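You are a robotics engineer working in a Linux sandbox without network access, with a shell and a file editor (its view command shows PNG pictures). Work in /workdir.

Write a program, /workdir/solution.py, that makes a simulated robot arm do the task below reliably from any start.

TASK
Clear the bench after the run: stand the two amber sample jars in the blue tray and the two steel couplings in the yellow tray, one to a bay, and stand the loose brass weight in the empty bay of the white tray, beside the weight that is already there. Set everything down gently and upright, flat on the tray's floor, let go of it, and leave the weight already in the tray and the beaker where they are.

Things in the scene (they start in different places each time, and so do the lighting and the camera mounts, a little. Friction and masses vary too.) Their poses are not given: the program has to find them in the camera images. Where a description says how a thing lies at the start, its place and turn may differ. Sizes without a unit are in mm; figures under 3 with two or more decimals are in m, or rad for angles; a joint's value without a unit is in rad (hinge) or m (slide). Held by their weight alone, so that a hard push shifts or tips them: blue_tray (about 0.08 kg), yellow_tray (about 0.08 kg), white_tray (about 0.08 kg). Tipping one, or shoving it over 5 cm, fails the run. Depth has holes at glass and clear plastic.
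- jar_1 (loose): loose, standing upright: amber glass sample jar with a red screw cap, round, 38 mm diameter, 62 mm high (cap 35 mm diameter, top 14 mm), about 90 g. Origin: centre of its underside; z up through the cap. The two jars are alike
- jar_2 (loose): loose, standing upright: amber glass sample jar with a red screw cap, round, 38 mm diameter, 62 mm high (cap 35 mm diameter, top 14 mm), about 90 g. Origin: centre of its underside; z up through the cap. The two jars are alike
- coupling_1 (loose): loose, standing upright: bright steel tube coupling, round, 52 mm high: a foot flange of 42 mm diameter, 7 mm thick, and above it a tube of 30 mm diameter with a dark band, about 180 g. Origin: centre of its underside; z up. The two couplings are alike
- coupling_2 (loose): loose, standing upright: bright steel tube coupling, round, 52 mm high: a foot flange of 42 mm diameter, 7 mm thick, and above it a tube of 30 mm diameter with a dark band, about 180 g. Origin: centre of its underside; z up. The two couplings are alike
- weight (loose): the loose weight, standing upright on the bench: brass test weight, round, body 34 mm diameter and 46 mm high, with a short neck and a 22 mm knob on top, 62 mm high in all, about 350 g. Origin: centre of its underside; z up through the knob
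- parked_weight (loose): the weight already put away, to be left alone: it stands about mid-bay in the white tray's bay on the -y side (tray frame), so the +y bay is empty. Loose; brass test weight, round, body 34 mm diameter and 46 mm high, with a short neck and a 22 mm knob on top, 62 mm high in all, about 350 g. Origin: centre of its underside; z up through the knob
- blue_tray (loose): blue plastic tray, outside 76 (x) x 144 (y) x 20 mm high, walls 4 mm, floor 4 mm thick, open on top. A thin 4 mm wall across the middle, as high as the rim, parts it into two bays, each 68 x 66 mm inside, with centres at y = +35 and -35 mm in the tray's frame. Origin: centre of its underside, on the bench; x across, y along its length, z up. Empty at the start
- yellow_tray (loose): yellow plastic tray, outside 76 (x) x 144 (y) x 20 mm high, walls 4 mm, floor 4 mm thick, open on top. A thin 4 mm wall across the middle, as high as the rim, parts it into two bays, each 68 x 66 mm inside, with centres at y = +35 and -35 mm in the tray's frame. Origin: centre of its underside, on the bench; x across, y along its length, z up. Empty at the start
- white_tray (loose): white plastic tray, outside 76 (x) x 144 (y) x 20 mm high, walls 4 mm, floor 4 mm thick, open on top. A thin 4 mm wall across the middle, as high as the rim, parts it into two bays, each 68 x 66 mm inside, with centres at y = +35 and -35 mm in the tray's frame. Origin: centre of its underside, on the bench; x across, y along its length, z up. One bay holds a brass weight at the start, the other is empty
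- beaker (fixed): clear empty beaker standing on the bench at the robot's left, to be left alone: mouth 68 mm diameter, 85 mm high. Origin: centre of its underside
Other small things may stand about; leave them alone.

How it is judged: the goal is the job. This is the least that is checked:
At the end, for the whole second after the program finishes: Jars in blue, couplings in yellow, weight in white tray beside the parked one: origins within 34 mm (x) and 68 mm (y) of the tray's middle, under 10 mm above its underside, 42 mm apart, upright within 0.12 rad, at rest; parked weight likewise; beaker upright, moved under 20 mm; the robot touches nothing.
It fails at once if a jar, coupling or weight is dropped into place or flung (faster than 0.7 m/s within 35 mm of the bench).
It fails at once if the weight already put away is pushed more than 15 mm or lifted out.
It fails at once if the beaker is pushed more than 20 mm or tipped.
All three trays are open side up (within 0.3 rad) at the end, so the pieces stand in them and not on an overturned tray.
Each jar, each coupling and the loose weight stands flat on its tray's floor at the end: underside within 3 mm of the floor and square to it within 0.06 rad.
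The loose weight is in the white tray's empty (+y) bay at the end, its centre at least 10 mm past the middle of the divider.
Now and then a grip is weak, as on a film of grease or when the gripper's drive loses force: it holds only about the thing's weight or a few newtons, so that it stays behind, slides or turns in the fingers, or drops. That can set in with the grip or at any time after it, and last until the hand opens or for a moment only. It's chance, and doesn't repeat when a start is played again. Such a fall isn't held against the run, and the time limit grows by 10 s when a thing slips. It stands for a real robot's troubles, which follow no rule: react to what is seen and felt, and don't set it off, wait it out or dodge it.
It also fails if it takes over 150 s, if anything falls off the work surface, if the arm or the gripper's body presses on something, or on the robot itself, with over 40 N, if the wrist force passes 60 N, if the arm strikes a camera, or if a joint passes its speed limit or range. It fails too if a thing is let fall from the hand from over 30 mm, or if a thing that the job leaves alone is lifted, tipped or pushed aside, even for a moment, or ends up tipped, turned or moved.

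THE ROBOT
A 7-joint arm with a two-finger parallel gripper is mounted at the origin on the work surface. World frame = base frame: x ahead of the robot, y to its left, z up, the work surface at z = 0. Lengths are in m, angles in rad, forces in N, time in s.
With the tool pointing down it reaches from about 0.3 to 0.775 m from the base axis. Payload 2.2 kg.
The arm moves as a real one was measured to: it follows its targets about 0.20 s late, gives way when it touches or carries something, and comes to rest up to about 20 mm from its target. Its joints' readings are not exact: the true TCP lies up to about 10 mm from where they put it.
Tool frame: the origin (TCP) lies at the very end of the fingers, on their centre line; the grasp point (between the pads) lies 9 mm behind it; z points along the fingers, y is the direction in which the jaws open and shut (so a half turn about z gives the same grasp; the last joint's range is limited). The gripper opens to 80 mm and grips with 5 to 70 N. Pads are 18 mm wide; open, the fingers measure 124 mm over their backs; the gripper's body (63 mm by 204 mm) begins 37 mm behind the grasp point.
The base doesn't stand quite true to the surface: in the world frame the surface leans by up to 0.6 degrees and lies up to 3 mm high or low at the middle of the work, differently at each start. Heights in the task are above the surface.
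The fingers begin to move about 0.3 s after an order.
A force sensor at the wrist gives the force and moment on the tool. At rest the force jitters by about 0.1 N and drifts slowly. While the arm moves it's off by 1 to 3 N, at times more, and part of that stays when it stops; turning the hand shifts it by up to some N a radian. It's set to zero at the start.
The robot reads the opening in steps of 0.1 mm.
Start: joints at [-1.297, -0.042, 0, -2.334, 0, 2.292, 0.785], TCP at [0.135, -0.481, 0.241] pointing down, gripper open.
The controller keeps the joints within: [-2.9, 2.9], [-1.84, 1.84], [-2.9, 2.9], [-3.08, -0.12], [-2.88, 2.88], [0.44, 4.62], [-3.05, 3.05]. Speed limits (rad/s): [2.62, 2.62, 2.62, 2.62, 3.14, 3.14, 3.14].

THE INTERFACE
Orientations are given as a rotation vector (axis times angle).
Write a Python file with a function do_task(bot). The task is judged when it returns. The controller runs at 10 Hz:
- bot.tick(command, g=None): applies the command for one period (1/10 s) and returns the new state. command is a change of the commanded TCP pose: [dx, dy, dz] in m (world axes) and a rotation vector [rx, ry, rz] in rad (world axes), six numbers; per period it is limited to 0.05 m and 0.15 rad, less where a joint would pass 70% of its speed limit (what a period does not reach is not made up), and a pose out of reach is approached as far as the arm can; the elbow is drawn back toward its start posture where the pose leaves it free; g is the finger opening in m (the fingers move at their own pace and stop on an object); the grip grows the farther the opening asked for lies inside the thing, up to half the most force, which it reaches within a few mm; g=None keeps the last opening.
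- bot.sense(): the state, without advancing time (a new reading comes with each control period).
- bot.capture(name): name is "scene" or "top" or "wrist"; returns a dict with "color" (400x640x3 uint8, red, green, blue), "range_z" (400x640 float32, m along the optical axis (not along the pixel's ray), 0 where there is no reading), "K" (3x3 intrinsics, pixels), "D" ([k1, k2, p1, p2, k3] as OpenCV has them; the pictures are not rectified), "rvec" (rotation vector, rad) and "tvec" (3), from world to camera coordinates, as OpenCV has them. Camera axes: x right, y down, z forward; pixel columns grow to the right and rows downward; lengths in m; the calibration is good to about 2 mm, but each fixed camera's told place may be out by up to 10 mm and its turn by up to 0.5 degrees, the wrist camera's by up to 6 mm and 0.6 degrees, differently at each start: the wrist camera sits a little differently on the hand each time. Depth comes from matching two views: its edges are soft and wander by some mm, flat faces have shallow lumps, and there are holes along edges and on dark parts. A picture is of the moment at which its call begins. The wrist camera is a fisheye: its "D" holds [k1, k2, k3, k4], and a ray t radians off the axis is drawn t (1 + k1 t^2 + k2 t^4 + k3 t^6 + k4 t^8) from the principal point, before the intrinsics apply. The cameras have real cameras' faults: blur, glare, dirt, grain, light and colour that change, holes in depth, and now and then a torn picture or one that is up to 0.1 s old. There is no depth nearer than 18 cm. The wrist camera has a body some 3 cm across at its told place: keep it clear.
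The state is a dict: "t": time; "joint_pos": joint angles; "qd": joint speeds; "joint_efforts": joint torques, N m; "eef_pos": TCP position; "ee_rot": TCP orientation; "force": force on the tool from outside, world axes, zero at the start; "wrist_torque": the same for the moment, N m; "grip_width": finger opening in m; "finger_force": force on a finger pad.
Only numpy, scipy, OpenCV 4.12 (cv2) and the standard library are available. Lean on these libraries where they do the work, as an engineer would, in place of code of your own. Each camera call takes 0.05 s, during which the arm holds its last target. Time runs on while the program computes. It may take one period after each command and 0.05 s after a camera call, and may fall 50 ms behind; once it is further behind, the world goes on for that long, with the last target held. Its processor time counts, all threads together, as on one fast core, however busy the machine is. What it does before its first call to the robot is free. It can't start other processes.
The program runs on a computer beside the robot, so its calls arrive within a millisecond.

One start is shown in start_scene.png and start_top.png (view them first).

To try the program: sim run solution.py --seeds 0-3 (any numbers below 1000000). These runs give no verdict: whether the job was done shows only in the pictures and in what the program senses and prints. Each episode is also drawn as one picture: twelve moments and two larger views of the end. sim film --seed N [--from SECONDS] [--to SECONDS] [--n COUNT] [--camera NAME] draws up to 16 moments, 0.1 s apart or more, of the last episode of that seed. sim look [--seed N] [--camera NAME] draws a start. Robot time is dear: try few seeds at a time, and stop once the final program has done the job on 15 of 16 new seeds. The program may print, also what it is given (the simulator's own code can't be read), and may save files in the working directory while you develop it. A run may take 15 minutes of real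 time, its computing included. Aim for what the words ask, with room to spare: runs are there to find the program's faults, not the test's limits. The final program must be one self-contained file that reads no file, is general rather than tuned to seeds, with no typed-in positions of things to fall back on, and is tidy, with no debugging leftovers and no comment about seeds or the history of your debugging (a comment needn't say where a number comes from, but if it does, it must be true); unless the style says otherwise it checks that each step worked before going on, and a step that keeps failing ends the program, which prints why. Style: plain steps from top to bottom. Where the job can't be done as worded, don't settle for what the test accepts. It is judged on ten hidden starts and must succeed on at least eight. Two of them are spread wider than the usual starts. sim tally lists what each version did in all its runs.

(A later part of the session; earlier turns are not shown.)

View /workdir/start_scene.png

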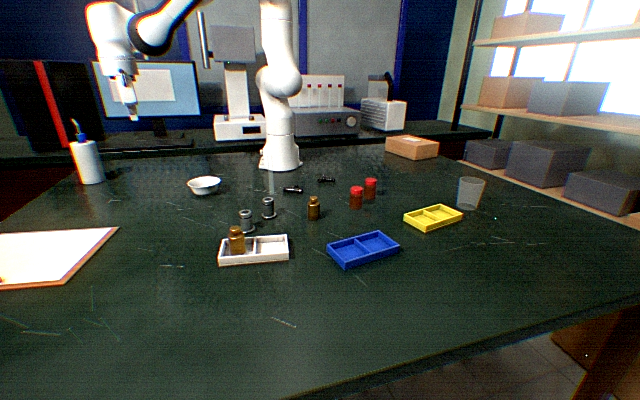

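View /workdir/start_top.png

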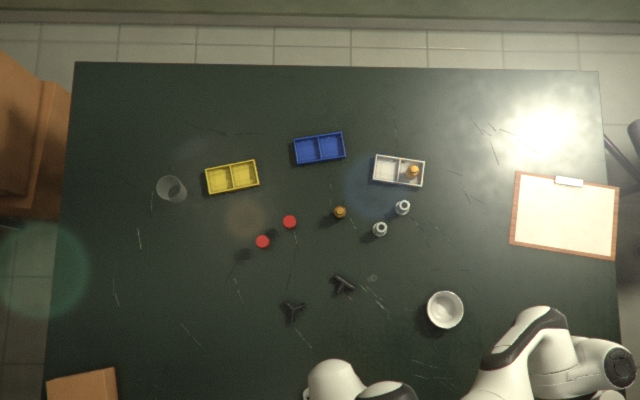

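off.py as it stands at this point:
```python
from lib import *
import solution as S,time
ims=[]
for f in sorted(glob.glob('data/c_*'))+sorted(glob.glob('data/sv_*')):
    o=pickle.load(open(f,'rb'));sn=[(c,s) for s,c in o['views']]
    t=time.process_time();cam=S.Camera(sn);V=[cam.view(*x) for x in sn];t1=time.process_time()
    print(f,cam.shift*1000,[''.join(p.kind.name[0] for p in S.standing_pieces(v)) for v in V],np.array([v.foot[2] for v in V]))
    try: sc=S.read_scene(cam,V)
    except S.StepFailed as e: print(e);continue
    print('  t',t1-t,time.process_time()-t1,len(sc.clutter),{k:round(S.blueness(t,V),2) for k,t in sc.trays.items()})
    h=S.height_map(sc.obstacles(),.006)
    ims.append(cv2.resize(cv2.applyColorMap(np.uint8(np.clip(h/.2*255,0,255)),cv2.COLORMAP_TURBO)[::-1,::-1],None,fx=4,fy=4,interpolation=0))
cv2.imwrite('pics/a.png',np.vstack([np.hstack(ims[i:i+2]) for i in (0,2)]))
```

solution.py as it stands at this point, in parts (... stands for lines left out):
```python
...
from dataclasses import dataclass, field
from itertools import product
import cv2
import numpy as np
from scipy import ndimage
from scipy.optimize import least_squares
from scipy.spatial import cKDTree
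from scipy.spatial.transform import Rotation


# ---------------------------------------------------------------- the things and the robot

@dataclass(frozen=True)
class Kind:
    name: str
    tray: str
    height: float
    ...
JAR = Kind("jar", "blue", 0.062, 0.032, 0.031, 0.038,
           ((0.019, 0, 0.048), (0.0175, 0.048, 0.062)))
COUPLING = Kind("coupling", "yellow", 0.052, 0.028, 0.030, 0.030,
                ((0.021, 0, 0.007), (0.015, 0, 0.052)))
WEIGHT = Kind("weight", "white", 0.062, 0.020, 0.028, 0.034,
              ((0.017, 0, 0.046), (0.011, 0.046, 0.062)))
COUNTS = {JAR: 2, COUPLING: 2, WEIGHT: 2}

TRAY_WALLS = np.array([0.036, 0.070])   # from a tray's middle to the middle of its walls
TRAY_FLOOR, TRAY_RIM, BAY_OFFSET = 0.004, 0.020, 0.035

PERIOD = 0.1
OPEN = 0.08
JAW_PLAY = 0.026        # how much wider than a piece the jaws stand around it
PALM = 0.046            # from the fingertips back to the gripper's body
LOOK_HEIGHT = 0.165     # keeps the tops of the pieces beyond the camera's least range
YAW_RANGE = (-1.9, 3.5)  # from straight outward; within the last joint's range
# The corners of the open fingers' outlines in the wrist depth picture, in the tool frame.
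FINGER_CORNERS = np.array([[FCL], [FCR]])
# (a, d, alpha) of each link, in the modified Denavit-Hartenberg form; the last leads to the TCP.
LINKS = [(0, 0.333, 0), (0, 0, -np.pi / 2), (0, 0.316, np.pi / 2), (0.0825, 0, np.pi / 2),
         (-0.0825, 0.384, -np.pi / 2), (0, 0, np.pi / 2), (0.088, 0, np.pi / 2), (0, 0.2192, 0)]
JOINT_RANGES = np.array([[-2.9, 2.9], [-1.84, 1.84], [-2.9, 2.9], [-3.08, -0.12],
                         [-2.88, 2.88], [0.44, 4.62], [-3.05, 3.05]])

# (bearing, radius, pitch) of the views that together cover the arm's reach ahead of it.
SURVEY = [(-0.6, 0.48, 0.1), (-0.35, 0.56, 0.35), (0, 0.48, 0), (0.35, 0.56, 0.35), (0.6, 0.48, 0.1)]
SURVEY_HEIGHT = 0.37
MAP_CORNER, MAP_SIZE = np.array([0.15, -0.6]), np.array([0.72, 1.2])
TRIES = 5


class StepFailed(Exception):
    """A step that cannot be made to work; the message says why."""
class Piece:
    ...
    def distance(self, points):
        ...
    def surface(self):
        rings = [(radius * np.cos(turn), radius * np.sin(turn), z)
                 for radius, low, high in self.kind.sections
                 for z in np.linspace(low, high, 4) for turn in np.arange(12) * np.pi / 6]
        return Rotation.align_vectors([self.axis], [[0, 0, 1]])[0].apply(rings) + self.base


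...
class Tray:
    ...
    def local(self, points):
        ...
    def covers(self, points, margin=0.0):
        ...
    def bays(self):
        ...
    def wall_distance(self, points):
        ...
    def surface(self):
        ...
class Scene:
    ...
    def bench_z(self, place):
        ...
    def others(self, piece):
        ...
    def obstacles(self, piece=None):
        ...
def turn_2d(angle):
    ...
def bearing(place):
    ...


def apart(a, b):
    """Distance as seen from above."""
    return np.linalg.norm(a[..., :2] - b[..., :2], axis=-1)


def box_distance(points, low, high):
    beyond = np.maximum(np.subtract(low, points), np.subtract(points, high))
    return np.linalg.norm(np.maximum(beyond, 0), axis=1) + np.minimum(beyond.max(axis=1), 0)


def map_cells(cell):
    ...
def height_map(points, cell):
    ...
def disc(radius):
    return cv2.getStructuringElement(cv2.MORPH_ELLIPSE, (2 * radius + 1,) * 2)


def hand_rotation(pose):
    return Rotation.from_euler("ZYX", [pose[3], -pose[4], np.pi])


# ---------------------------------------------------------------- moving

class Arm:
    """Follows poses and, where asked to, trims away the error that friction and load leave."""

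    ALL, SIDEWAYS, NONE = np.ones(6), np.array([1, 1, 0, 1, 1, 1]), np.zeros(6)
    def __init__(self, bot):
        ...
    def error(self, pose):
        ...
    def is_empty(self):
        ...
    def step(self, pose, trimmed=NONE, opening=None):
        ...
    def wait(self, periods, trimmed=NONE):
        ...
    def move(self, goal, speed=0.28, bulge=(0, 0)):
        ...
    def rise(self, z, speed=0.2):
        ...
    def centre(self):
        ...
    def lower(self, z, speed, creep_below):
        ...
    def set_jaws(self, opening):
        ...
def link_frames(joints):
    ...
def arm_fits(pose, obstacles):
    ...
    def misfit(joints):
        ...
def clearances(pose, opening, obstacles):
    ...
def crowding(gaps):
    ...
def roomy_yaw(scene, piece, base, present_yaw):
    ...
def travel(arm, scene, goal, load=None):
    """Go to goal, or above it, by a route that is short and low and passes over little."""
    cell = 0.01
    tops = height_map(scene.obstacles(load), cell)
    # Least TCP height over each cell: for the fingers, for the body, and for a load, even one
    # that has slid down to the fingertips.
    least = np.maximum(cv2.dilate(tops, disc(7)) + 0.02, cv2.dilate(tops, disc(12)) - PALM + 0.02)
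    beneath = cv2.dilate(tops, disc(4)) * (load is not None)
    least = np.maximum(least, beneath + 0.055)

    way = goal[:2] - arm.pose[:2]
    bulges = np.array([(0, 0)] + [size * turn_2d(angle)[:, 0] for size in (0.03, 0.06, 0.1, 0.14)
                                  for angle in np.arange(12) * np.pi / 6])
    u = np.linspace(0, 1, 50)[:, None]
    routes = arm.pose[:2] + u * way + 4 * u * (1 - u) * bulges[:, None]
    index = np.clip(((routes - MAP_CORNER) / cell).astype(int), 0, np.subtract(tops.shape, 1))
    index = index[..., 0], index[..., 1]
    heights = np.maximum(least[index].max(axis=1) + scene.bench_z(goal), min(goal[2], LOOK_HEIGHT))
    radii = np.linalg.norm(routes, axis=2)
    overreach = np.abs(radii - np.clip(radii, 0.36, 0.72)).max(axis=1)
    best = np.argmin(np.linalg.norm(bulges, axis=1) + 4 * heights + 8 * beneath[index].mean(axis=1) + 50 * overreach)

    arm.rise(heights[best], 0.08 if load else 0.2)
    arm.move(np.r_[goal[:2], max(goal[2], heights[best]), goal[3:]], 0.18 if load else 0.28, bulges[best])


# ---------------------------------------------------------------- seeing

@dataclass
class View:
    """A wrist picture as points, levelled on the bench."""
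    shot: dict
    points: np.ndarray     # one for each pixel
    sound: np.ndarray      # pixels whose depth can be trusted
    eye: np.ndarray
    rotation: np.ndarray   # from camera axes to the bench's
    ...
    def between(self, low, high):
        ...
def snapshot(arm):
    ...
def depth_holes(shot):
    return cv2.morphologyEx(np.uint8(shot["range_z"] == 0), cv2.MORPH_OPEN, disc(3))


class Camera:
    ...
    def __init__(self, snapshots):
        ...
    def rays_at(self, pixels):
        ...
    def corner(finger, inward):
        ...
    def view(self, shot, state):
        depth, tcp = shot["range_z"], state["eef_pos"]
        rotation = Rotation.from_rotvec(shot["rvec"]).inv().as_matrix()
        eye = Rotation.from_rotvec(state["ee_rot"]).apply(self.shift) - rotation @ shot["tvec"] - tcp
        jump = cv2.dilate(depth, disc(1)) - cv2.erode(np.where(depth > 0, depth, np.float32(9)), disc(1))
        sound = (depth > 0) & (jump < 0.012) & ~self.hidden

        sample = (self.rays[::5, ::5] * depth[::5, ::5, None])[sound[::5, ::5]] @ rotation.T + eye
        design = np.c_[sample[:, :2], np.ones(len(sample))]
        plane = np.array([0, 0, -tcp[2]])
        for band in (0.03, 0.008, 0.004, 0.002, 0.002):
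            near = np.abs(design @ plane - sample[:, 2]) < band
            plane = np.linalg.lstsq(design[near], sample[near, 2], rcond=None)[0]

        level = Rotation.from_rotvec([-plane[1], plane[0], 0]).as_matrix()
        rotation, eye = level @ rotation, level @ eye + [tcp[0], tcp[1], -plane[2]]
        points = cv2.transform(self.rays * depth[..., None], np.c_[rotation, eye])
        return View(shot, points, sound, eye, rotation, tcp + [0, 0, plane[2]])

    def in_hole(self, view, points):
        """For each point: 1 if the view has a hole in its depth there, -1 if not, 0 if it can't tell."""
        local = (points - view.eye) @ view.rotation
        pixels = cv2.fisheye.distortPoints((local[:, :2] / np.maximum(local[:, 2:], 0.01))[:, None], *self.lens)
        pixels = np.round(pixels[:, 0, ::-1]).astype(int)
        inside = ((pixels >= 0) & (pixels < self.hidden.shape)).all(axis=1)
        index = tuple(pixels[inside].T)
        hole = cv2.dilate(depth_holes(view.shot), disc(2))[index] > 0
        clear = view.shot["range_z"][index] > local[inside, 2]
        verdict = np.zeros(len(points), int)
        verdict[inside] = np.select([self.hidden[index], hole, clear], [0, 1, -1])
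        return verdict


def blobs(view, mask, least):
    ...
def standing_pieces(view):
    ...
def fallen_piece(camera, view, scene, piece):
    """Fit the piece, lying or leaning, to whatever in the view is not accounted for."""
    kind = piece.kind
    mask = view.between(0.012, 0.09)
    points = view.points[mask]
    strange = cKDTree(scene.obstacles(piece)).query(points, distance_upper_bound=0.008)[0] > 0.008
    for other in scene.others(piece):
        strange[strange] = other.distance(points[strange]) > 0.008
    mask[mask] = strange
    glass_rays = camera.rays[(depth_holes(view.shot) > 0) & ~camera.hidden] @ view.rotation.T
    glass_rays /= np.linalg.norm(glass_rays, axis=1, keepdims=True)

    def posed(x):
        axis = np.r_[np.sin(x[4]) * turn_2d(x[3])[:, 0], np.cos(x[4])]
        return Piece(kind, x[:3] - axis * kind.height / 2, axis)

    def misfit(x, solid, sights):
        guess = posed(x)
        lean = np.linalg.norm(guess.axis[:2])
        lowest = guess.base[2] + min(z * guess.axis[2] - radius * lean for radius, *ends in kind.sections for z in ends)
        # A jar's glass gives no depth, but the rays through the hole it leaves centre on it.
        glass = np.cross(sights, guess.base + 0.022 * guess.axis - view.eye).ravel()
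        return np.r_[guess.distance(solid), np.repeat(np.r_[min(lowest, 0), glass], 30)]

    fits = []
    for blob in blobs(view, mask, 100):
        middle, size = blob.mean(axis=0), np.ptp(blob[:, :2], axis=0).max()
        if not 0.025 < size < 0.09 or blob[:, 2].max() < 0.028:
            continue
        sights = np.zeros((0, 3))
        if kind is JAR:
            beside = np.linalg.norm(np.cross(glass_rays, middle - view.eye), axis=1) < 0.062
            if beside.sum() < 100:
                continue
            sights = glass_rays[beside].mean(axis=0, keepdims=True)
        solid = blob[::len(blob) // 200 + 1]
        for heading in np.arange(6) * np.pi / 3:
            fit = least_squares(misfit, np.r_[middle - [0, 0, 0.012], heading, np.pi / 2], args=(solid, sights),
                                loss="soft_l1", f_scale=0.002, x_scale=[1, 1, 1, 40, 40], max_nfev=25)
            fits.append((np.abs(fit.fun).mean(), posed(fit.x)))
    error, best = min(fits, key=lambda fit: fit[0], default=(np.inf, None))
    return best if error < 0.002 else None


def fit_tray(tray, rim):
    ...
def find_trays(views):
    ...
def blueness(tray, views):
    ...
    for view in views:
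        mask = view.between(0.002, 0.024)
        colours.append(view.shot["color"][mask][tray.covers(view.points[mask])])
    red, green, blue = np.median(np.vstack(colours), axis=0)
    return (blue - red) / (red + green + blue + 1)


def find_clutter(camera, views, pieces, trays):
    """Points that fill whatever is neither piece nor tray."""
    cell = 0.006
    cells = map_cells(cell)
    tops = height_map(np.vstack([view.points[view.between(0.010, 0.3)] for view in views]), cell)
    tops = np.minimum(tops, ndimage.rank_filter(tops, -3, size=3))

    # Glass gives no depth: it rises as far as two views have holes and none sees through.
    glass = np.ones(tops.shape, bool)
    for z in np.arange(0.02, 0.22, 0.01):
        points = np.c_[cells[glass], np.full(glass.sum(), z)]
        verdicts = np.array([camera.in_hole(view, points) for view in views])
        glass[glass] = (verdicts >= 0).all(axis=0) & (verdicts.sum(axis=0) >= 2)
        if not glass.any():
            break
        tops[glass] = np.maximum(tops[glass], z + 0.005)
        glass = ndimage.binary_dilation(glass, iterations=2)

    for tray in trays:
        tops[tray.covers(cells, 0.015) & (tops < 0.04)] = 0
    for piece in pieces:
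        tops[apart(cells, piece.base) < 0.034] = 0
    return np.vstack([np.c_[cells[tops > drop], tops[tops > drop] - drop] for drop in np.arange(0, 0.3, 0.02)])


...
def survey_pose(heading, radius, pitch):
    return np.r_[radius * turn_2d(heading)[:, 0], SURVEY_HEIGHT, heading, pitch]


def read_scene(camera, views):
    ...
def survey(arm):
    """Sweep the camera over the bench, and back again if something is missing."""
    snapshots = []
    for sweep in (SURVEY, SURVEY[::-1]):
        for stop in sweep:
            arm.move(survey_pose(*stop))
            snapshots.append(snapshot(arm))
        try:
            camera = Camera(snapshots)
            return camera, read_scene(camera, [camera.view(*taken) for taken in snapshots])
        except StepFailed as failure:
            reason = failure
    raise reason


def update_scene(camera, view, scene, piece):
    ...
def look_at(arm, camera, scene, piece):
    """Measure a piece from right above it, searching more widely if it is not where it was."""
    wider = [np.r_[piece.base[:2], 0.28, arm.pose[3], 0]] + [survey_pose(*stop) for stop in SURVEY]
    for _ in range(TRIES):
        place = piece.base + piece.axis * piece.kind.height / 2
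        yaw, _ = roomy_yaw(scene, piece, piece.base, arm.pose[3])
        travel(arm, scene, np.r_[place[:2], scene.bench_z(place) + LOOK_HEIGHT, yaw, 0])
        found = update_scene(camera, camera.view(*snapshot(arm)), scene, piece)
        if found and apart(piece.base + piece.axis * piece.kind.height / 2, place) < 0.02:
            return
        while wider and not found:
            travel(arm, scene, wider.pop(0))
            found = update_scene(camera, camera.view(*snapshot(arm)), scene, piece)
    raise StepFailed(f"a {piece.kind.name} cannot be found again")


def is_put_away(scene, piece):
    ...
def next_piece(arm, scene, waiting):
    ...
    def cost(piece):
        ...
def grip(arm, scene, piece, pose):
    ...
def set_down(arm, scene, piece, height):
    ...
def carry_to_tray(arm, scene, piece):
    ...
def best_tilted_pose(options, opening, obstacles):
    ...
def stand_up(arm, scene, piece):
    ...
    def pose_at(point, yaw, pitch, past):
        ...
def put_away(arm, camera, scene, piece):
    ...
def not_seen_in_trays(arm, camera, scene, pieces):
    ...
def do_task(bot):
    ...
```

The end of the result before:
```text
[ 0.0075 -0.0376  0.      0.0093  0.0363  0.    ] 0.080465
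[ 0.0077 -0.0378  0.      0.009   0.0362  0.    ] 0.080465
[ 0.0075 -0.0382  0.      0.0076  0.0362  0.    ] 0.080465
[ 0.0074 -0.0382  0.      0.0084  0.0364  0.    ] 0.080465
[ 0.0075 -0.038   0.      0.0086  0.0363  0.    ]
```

```bash
cd /workdir; sed -i 's/\[\[FCL\], \[FCR\]\]/[[0.0075, -0.038, 0], [0.0086, 0.0363, 0]]/' solution.py; grep -n FINGER_CORNERS solution.py; OMP_NUM_THREADS=1 python3 off.py
```

View /workdir/pics/a.png

```text
52:FINGER_CORNERS = np.array([[0.0075, -0.038, 0], [0.0086, 0.0363, 0]])
385:        self.shift = least_squares(lambda shift: np.cross(sights, FINGER_CORNERS - told - shift).ravel(), np.zeros(3)).x
data/c_1.35551.pkl [ 2.9684 -1.3475  1.5913] ['j', 'wjjw', 'wc', 'wc', 'cwc'] [0.0063 0.0079 0.0073 0.01   0.0092]
  t 0.057754899000000026 0.363941351 1090 {'blue': np.float64(0.1), 'yellow': np.float64(-0.07), 'white': np.float64(-0.0)}
data/c_1.37458.pkl [1.1302 4.549  2.0141] ['cjc', 'wwccj', 'ccj', 'jwc', 'wcc'] [0.0068 0.0068 0.0056 0.0066 0.0066]
  t 0.05196219999999996 0.3470473610000001 296 {'blue': np.float64(0.36), 'yellow': np.float64(-0.22), 'white': np.float64(0.01)}
data/c_1.37747.pkl [3.9852 0.2744 0.6617] ['cwjc', 'cjwc', 'jwccwj', 'wjjc', 'wjjcc'] [0.0023 0.0042 0.0037 0.0068 0.0058]
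  t 0.042556604999999914 0.33428641000000003 664 {'blue': np.float64(0.27), 'yellow': np.float64(-0.22), 'white': np.float64(-0.02)}
data/c_1.38254.pkl [-1.5068  0.4813  3.2679] ['cwj', 'wjcjw', 'cjcw', 'cj', 'cjc'] [0.0003 0.0029 0.0014 0.0039 0.0017]
  t 0.03847620899999993 0.3165173560000003 910 {'blue': np.float64(0.31), 'yellow': np.float64(-0.18), 'white': np.float64(-0.01)}
data/sv_1.35551.pkl [ 2.7181 -1.3217  1.9269] ['wjjw', 'wjc', 'cwc'] [0.0068 0.0082 0.0095]
  t 0.030923577999999896 0.29199956000000027 1118 {'blue': np.float64(0.12), 'yellow': np.float64(-0.08), 'white': np.float64(0.0)}
data/sv_1.37458.pkl [1.1324 4.637  2.0969] ['wccj', 'wcc', 'jwcc'] [0.007  0.0063 0.0067]
  t 0.030983647000000225 0.2824750239999996 410 {'blue': np.float64(0.35), 'yellow': np.float64(-0.21), 'white': np.float64(0.0)}
data/sv_1.37653.pkl [-0.7728 -1.1974  2.9766] ['wwjc', 'wwjccj', 'cj'] [0.0068 0.0055 0.0051]
  t 0.03595821499999996 0.2917984659999999 813 {'blue': np.float64(0.27), 'yellow': np.float64(-0.23), 'white': np.float64(-0.01)}
data/sv_1.37747.pkl [4.3329 0.2157 0.3936] ['cwjc', 'wjccwj', 'wjjc'] [0.0037 0.0054 0.0069]
  t 0.03421263200000002 0.27786867699999984 694 {'blue': np.float64(0.27), 'yellow': np.float64(-0.23), 'white': np.float64(-0.02)}
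data/sv_1.38109.pkl [ 3.742  -0.5155 -0.2788] ['wjwc', 'wwjjc', 'cjw'] [0.0059 0.0052 0.0042]
  t 0.039056539999999806 0.3016117330000001 1478 {'blue': np.float64(0.36), 'yellow': np.float64(-0.21), 'white': np.float64(-0.0)}
data/sv_1.38254.pkl [-1.2693  0.3963  2.96  ] ['wjcwj', 'wcjc', 'cjc'] [0.0021 0.0033 0.0034]
  t 0.030073905999999706 0.2808830320000002 990 {'blue': np.float64(0.3), 'yellow': np.float64(-0.19), 'white': np.float64(-0.01)}
data/sv_1.39950.pkl [ 2.9108  4.3762 -1.4898] ['wcjcw', 'wjccjw', 'jwc'] [0.0062 0.0066 0.008 ]
  t 0.036940237000000486 0.2942253199999998 806 {'blue': np.float64(0.32), 'yellow': np.float64(-0.21), 'white': np.float64(-0.0)}
```

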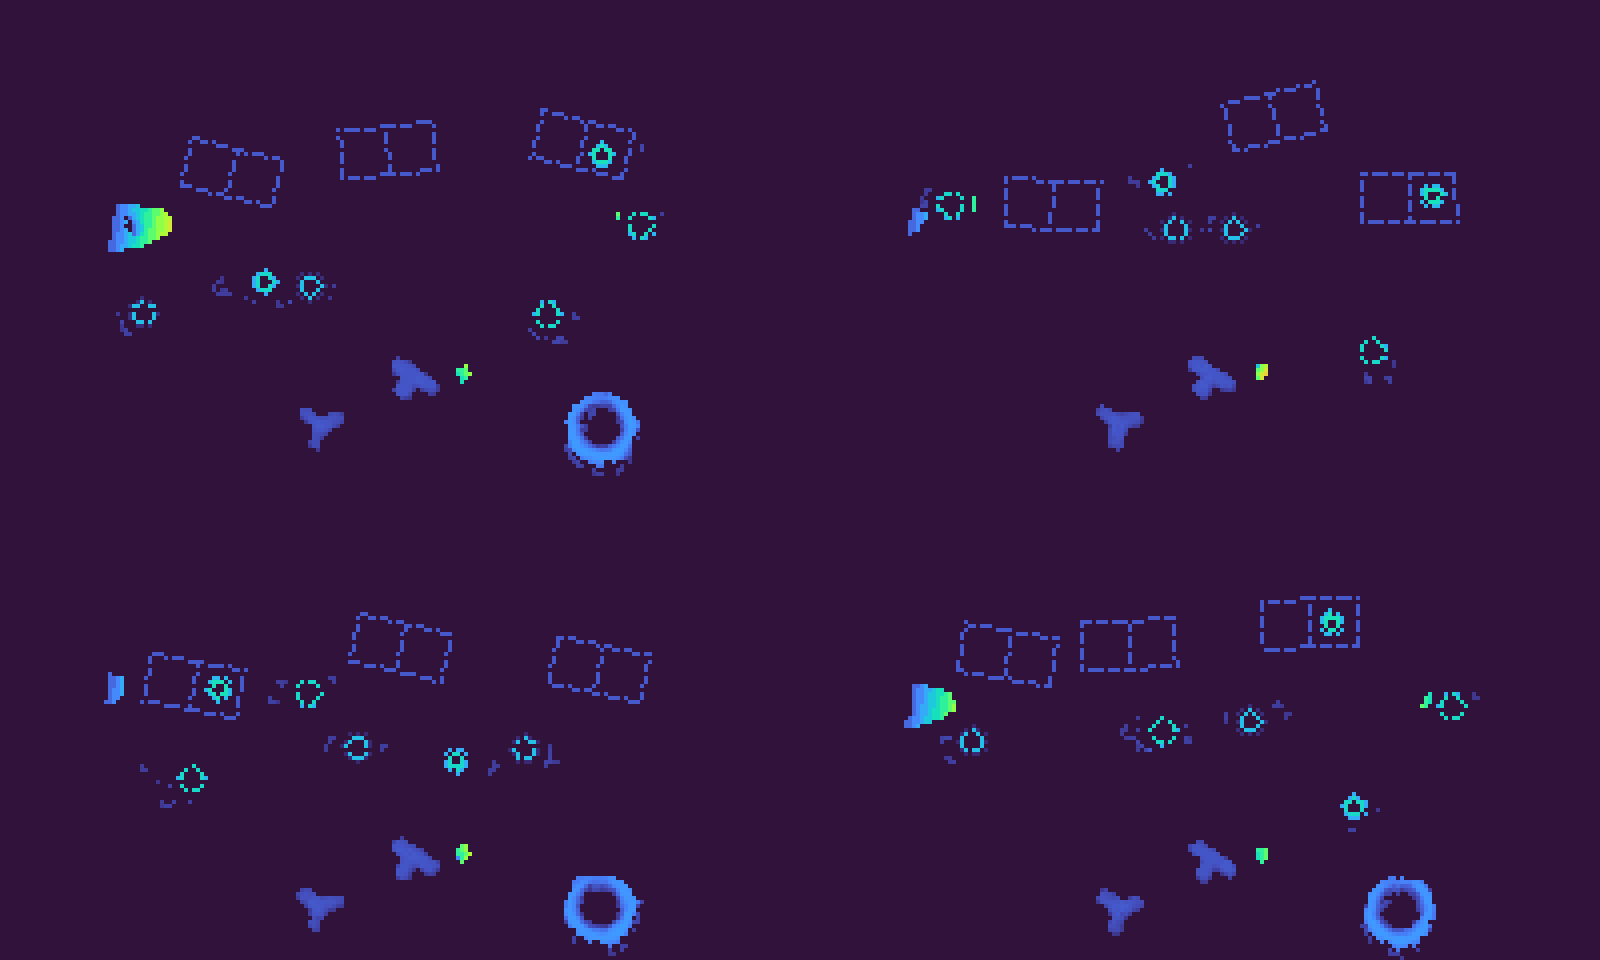

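```bash
cd /workdir; cat > ed.py <<'E'
s=open('solution.py').read()
def rep(a,b):
    global s
    assert s.count(a)==1,(s.count(a),a)
    s=s.replace(a,b)
def between(a,b,new):
    global s
    i=s.index(a);j=s.index(b,i);s=s[:i]+new+s[j:]
def save(): open('solution.py','w').write(s)
E
python3 - <<'E'
from ed import *
between('# (bearing, radius, pitch)','SURVEY_HEIGHT','''# (bearing, radius, pitch) of views; each sweep covers the arm's reach ahead of it.
SWEEP_OUT = [(-0.65, 0.5, 0.15), (-0.33, 0.56, 0.35), (0, 0.48, 0), (0.33, 0.56, 0.35), (0.65, 0.54, 0.3)]
SWEEP_BACK = [(0.75, 0.48, 0), (0.33, 0.48, 0), (0, 0.58, 0.4), (-0.33, 0.48, 0), (-0.65, 0.56, 0.35)]
''')
rep('(SURVEY, SURVEY[::-1])','(SWEEP_OUT, SWEEP_BACK)')
rep('for stop in SURVEY]','for stop in SWEEP_OUT]')
rep('0.004, 0.020, 0.035\n','0.004, 0.020, 0.035\nBEAKER_RADIUS, BEAKER_HEIGHT = 0.034, 0.085\n')
rep("    eye: np.ndarray\n","    holes: np.ndarray      # patches without depth, the fingers' aside\n    eye: np.ndarray\n")
rep("View(shot, points, sound, eye,","View(shot, points, sound, depth_holes(shot) & ~self.hidden, eye,")
rep("cv2.MORPH_OPEN, disc(3))","cv2.MORPH_OPEN, disc(3)) > 0")
rep("(depth_holes(view.shot) > 0) & ~camera.hidden","view.holes")
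between('    def in_hole','def blobs','''    def evidence(self, view, points):
        """For each point: 1 if the view's depth has a hole there, -1 if it sees past it, else 0."""
        local = (points.reshape(-1, 3) - view.eye) @ view.rotation
        pixels = cv2.fisheye.distortPoints((local[:, :2] / np.maximum(local[:, 2:], 0.01))[:, None], *self.lens)
        pixels = np.round(pixels[:, 0, ::-1]).astype(int)
        inside = ((pixels >= 0) & (pixels < self.hidden.shape)).all(axis=1)
        index = tuple(pixels[inside].T)
        hole = cv2.dilate(np.uint8(view.holes), disc(2))[index] > 0
        clear = view.shot["range_z"][index] > local[inside, 2] + 0.008
        verdict = np.zeros(len(local), int)
        verdict[inside] = np.select([hole, clear], [1, -1])
        return verdict.reshape(points.shape[:-1])


''')
between('        rings = [(radius','        return Rotation.align','''        rings = np.vstack([tube(*section) for section in self.kind.sections])
''')
rep('def box_distance','''def tube(radius, low, high):
    """Points on the side of an upright cylinder."""
    return np.array([(radius * np.cos(turn), radius * np.sin(turn), z)
                     for z in np.linspace(low, high, 4) for turn in np.arange(16) * np.pi / 8])


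def box_distance''')
between('def find_clutter','# ------------------------------------------','''def find_beaker(camera, views):
    """The base of the beaker, known by the hole that its wall leaves in the depth."""
    wall = tube(BEAKER_RADIUS - 0.002, 0.02, BEAKER_HEIGHT)
    around = tube(BEAKER_RADIUS + 0.02, 0.02, BEAKER_HEIGHT)

    def match(places):
        bases = np.c_[places, np.zeros(len(places))][:, None]
        return sum(camera.evidence(view, bases + wall).mean(axis=1)
                   - (camera.evidence(view, bases + around) > 0).mean(axis=1) for view in views)

    places = map_cells(0.01).reshape(-1, 2)
    likely = sum(camera.evidence(view, np.c_[places, np.full(len(places), z)]) > 0
                 for view in views for z in (0, BEAKER_HEIGHT / 2, BEAKER_HEIGHT))
    places = places[np.argsort(-likely)[:400]]
    places = places[match(places).argmax()] + list(product(np.arange(-6, 7) * 0.002, repeat=2))
    scores = match(places)
    return np.r_[places[scores.argmax()], 0] if scores.max() > 0.25 else None


def find_clutter(camera, views, pieces, trays):
    """Points that fill whatever is neither piece nor tray."""
    cell = 0.006
    cells = map_cells(cell)
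    tops = height_map(np.vstack([view.points[view.between(0.010, 0.3)] for view in views]), cell)
    tops = np.minimum(tops, ndimage.rank_filter(tops, -3, size=3))
    tops[np.any([camera.evidence(view, np.dstack([cells, tops])) < 0 for view in views], axis=0)] = 0

    # Glass gives no depth: it rises as far as two views have holes and none sees past it.
    glass = np.ones(tops.shape, bool)
    for z in np.arange(0.02, 0.22, 0.01):
        points = np.c_[cells[glass], np.full(glass.sum(), z)]
        verdicts = np.array([camera.evidence(view, points) for view in views])
        glass[glass] = (verdicts >= 0).all(axis=0) & (verdicts.sum(axis=0) >= 2)
        for piece in pieces:
            glass &= apart(cells, piece.base) > 0.04
        if not glass.any():
            break
        tops[glass] = np.maximum(tops[glass], z + 0.01)
        glass = ndimage.binary_dilation(glass, iterations=2)

    for tray in trays:
        tops[tray.covers(cells, 0.015) & (tops < 0.04)] = 0
    for piece in pieces:
        tops[apart(cells, piece.base) < 0.036] = 0
    beaker, points = find_beaker(camera, views), []
    if beaker is None:
        print("The beaker is not in the part of the bench that was looked over.")
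    else:
        tops[apart(cells, beaker) < 2 * BEAKER_RADIUS] = 0
        points.append(beaker + tube(BEAKER_RADIUS + 0.002, 0, BEAKER_HEIGHT + 0.003))
    return np.vstack(points + [np.c_[cells[tops > drop], tops[tops > drop] - drop] for drop in np.arange(0, 0.3, 0.02)])


''')
save()
E
OMP_NUM_THREADS=1 python3 off.py | grep -v data/
cat > harness.py <<'E'


import pickle as _pk, traceback as _tb
_task=do_task
np.set_printoptions(precision=1,suppress=True,linewidth=170)
class _Rec:
    def __init__(s,b): s.b=b;s.log=[];s.caps=[]
    def sense(s): return s.b.sense()
    def tick(s,c,g=None):
        st=s.b.tick(c,g);s.log.append((c,g,st));return st
    def capture(s,n):
        st=s.b.sense();c=s.b.capture(n);s.caps.append((c,st));return c
def _wrap(name,f):
    o=globals()[name]
    def w(*a,**k):
        r=o(*a,**k);print('  %.1f'%a[0].state['t'],name,*f(r,*a));return r
    globals()[name]=w
_wrap('survey',lambda r,arm:(r[0].shift*1e3,))
_wrap('look_at',lambda r,arm,c,sc,p:(p.kind.name,p.base*1e3,p.axis,'in tray',sc.trays[p.kind.tray].local(p.base)*1e3))
_wrap('grip',lambda r,arm,sc,p,pose:(r,'yaw %.2f'%pose[3],'err',arm.error(pose+[0,0,sc.bench_z(pose),0,0])*1e3,'w %.4f f %.1f'%(arm.state['grip_width'],arm.state['finger_force']),arm.state['force']))
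_wrap('set_down',lambda r,arm,sc,p,h:('err',arm.error(np.r_[arm.pose[:2],sc.bench_z(arm.pose)+h,arm.pose[3:]])*1e3,))
def do_task(bot):
    r=_Rec(bot)
    try: _task(r)
    except Exception: print(_tb.format_exc()[-900:])
    finally:
        tag='%05d'%(int(r.caps[0][0]['color'].sum())%100000);print('tag',tag)
        _pk.dump((r.log,r.caps),open('data/run_%s.pkl'%tag,'wb'))
E
```

View /workdir/pics/a.png

```text
  t 0.05519963499999997 0.41162652299999997 355 {'blue': np.float64(0.1), 'yellow': np.float64(-0.07), 'white': np.float64(-0.0)}
  t 0.054344074000000075 0.3837930110000001 178 {'blue': np.float64(0.36), 'yellow': np.float64(-0.22), 'white': np.float64(0.01)}
  t 0.046343031000000146 0.40800394799999995 362 {'blue': np.float64(0.27), 'yellow': np.float64(-0.22), 'white': np.float64(-0.02)}
  t 0.04665795199999989 0.3951760579999999 337 {'blue': np.float64(0.31), 'yellow': np.float64(-0.18), 'white': np.float64(-0.01)}
  t 0.03658924600000013 0.345469338 417 {'blue': np.float64(0.12), 'yellow': np.float64(-0.08), 'white': np.float64(0.0)}
  t 0.036307565999999625 0.33498281100000016 195 {'blue': np.float64(0.35), 'yellow': np.float64(-0.21), 'white': np.float64(0.0)}
  t 0.03785851900000026 0.33211807299999974 342 {'blue': np.float64(0.27), 'yellow': np.float64(-0.23), 'white': np.float64(-0.01)}
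  t 0.03653452600000007 0.328858356 443 {'blue': np.float64(0.27), 'yellow': np.float64(-0.23), 'white': np.float64(-0.02)}
  t 0.03795237799999995 0.3586327640000002 418 {'blue': np.float64(0.36), 'yellow': np.float64(-0.21), 'white': np.float64(-0.0)}
  t 0.03473108299999961 0.3378572860000002 453 {'blue': np.float64(0.3), 'yellow': np.float64(-0.19), 'white': np.float64(-0.01)}
  t 0.03765490700000029 0.34955546299999973 402 {'blue': np.float64(0.32), 'yellow': np.float64(-0.21), 'white': np.float64(-0.0)}
```

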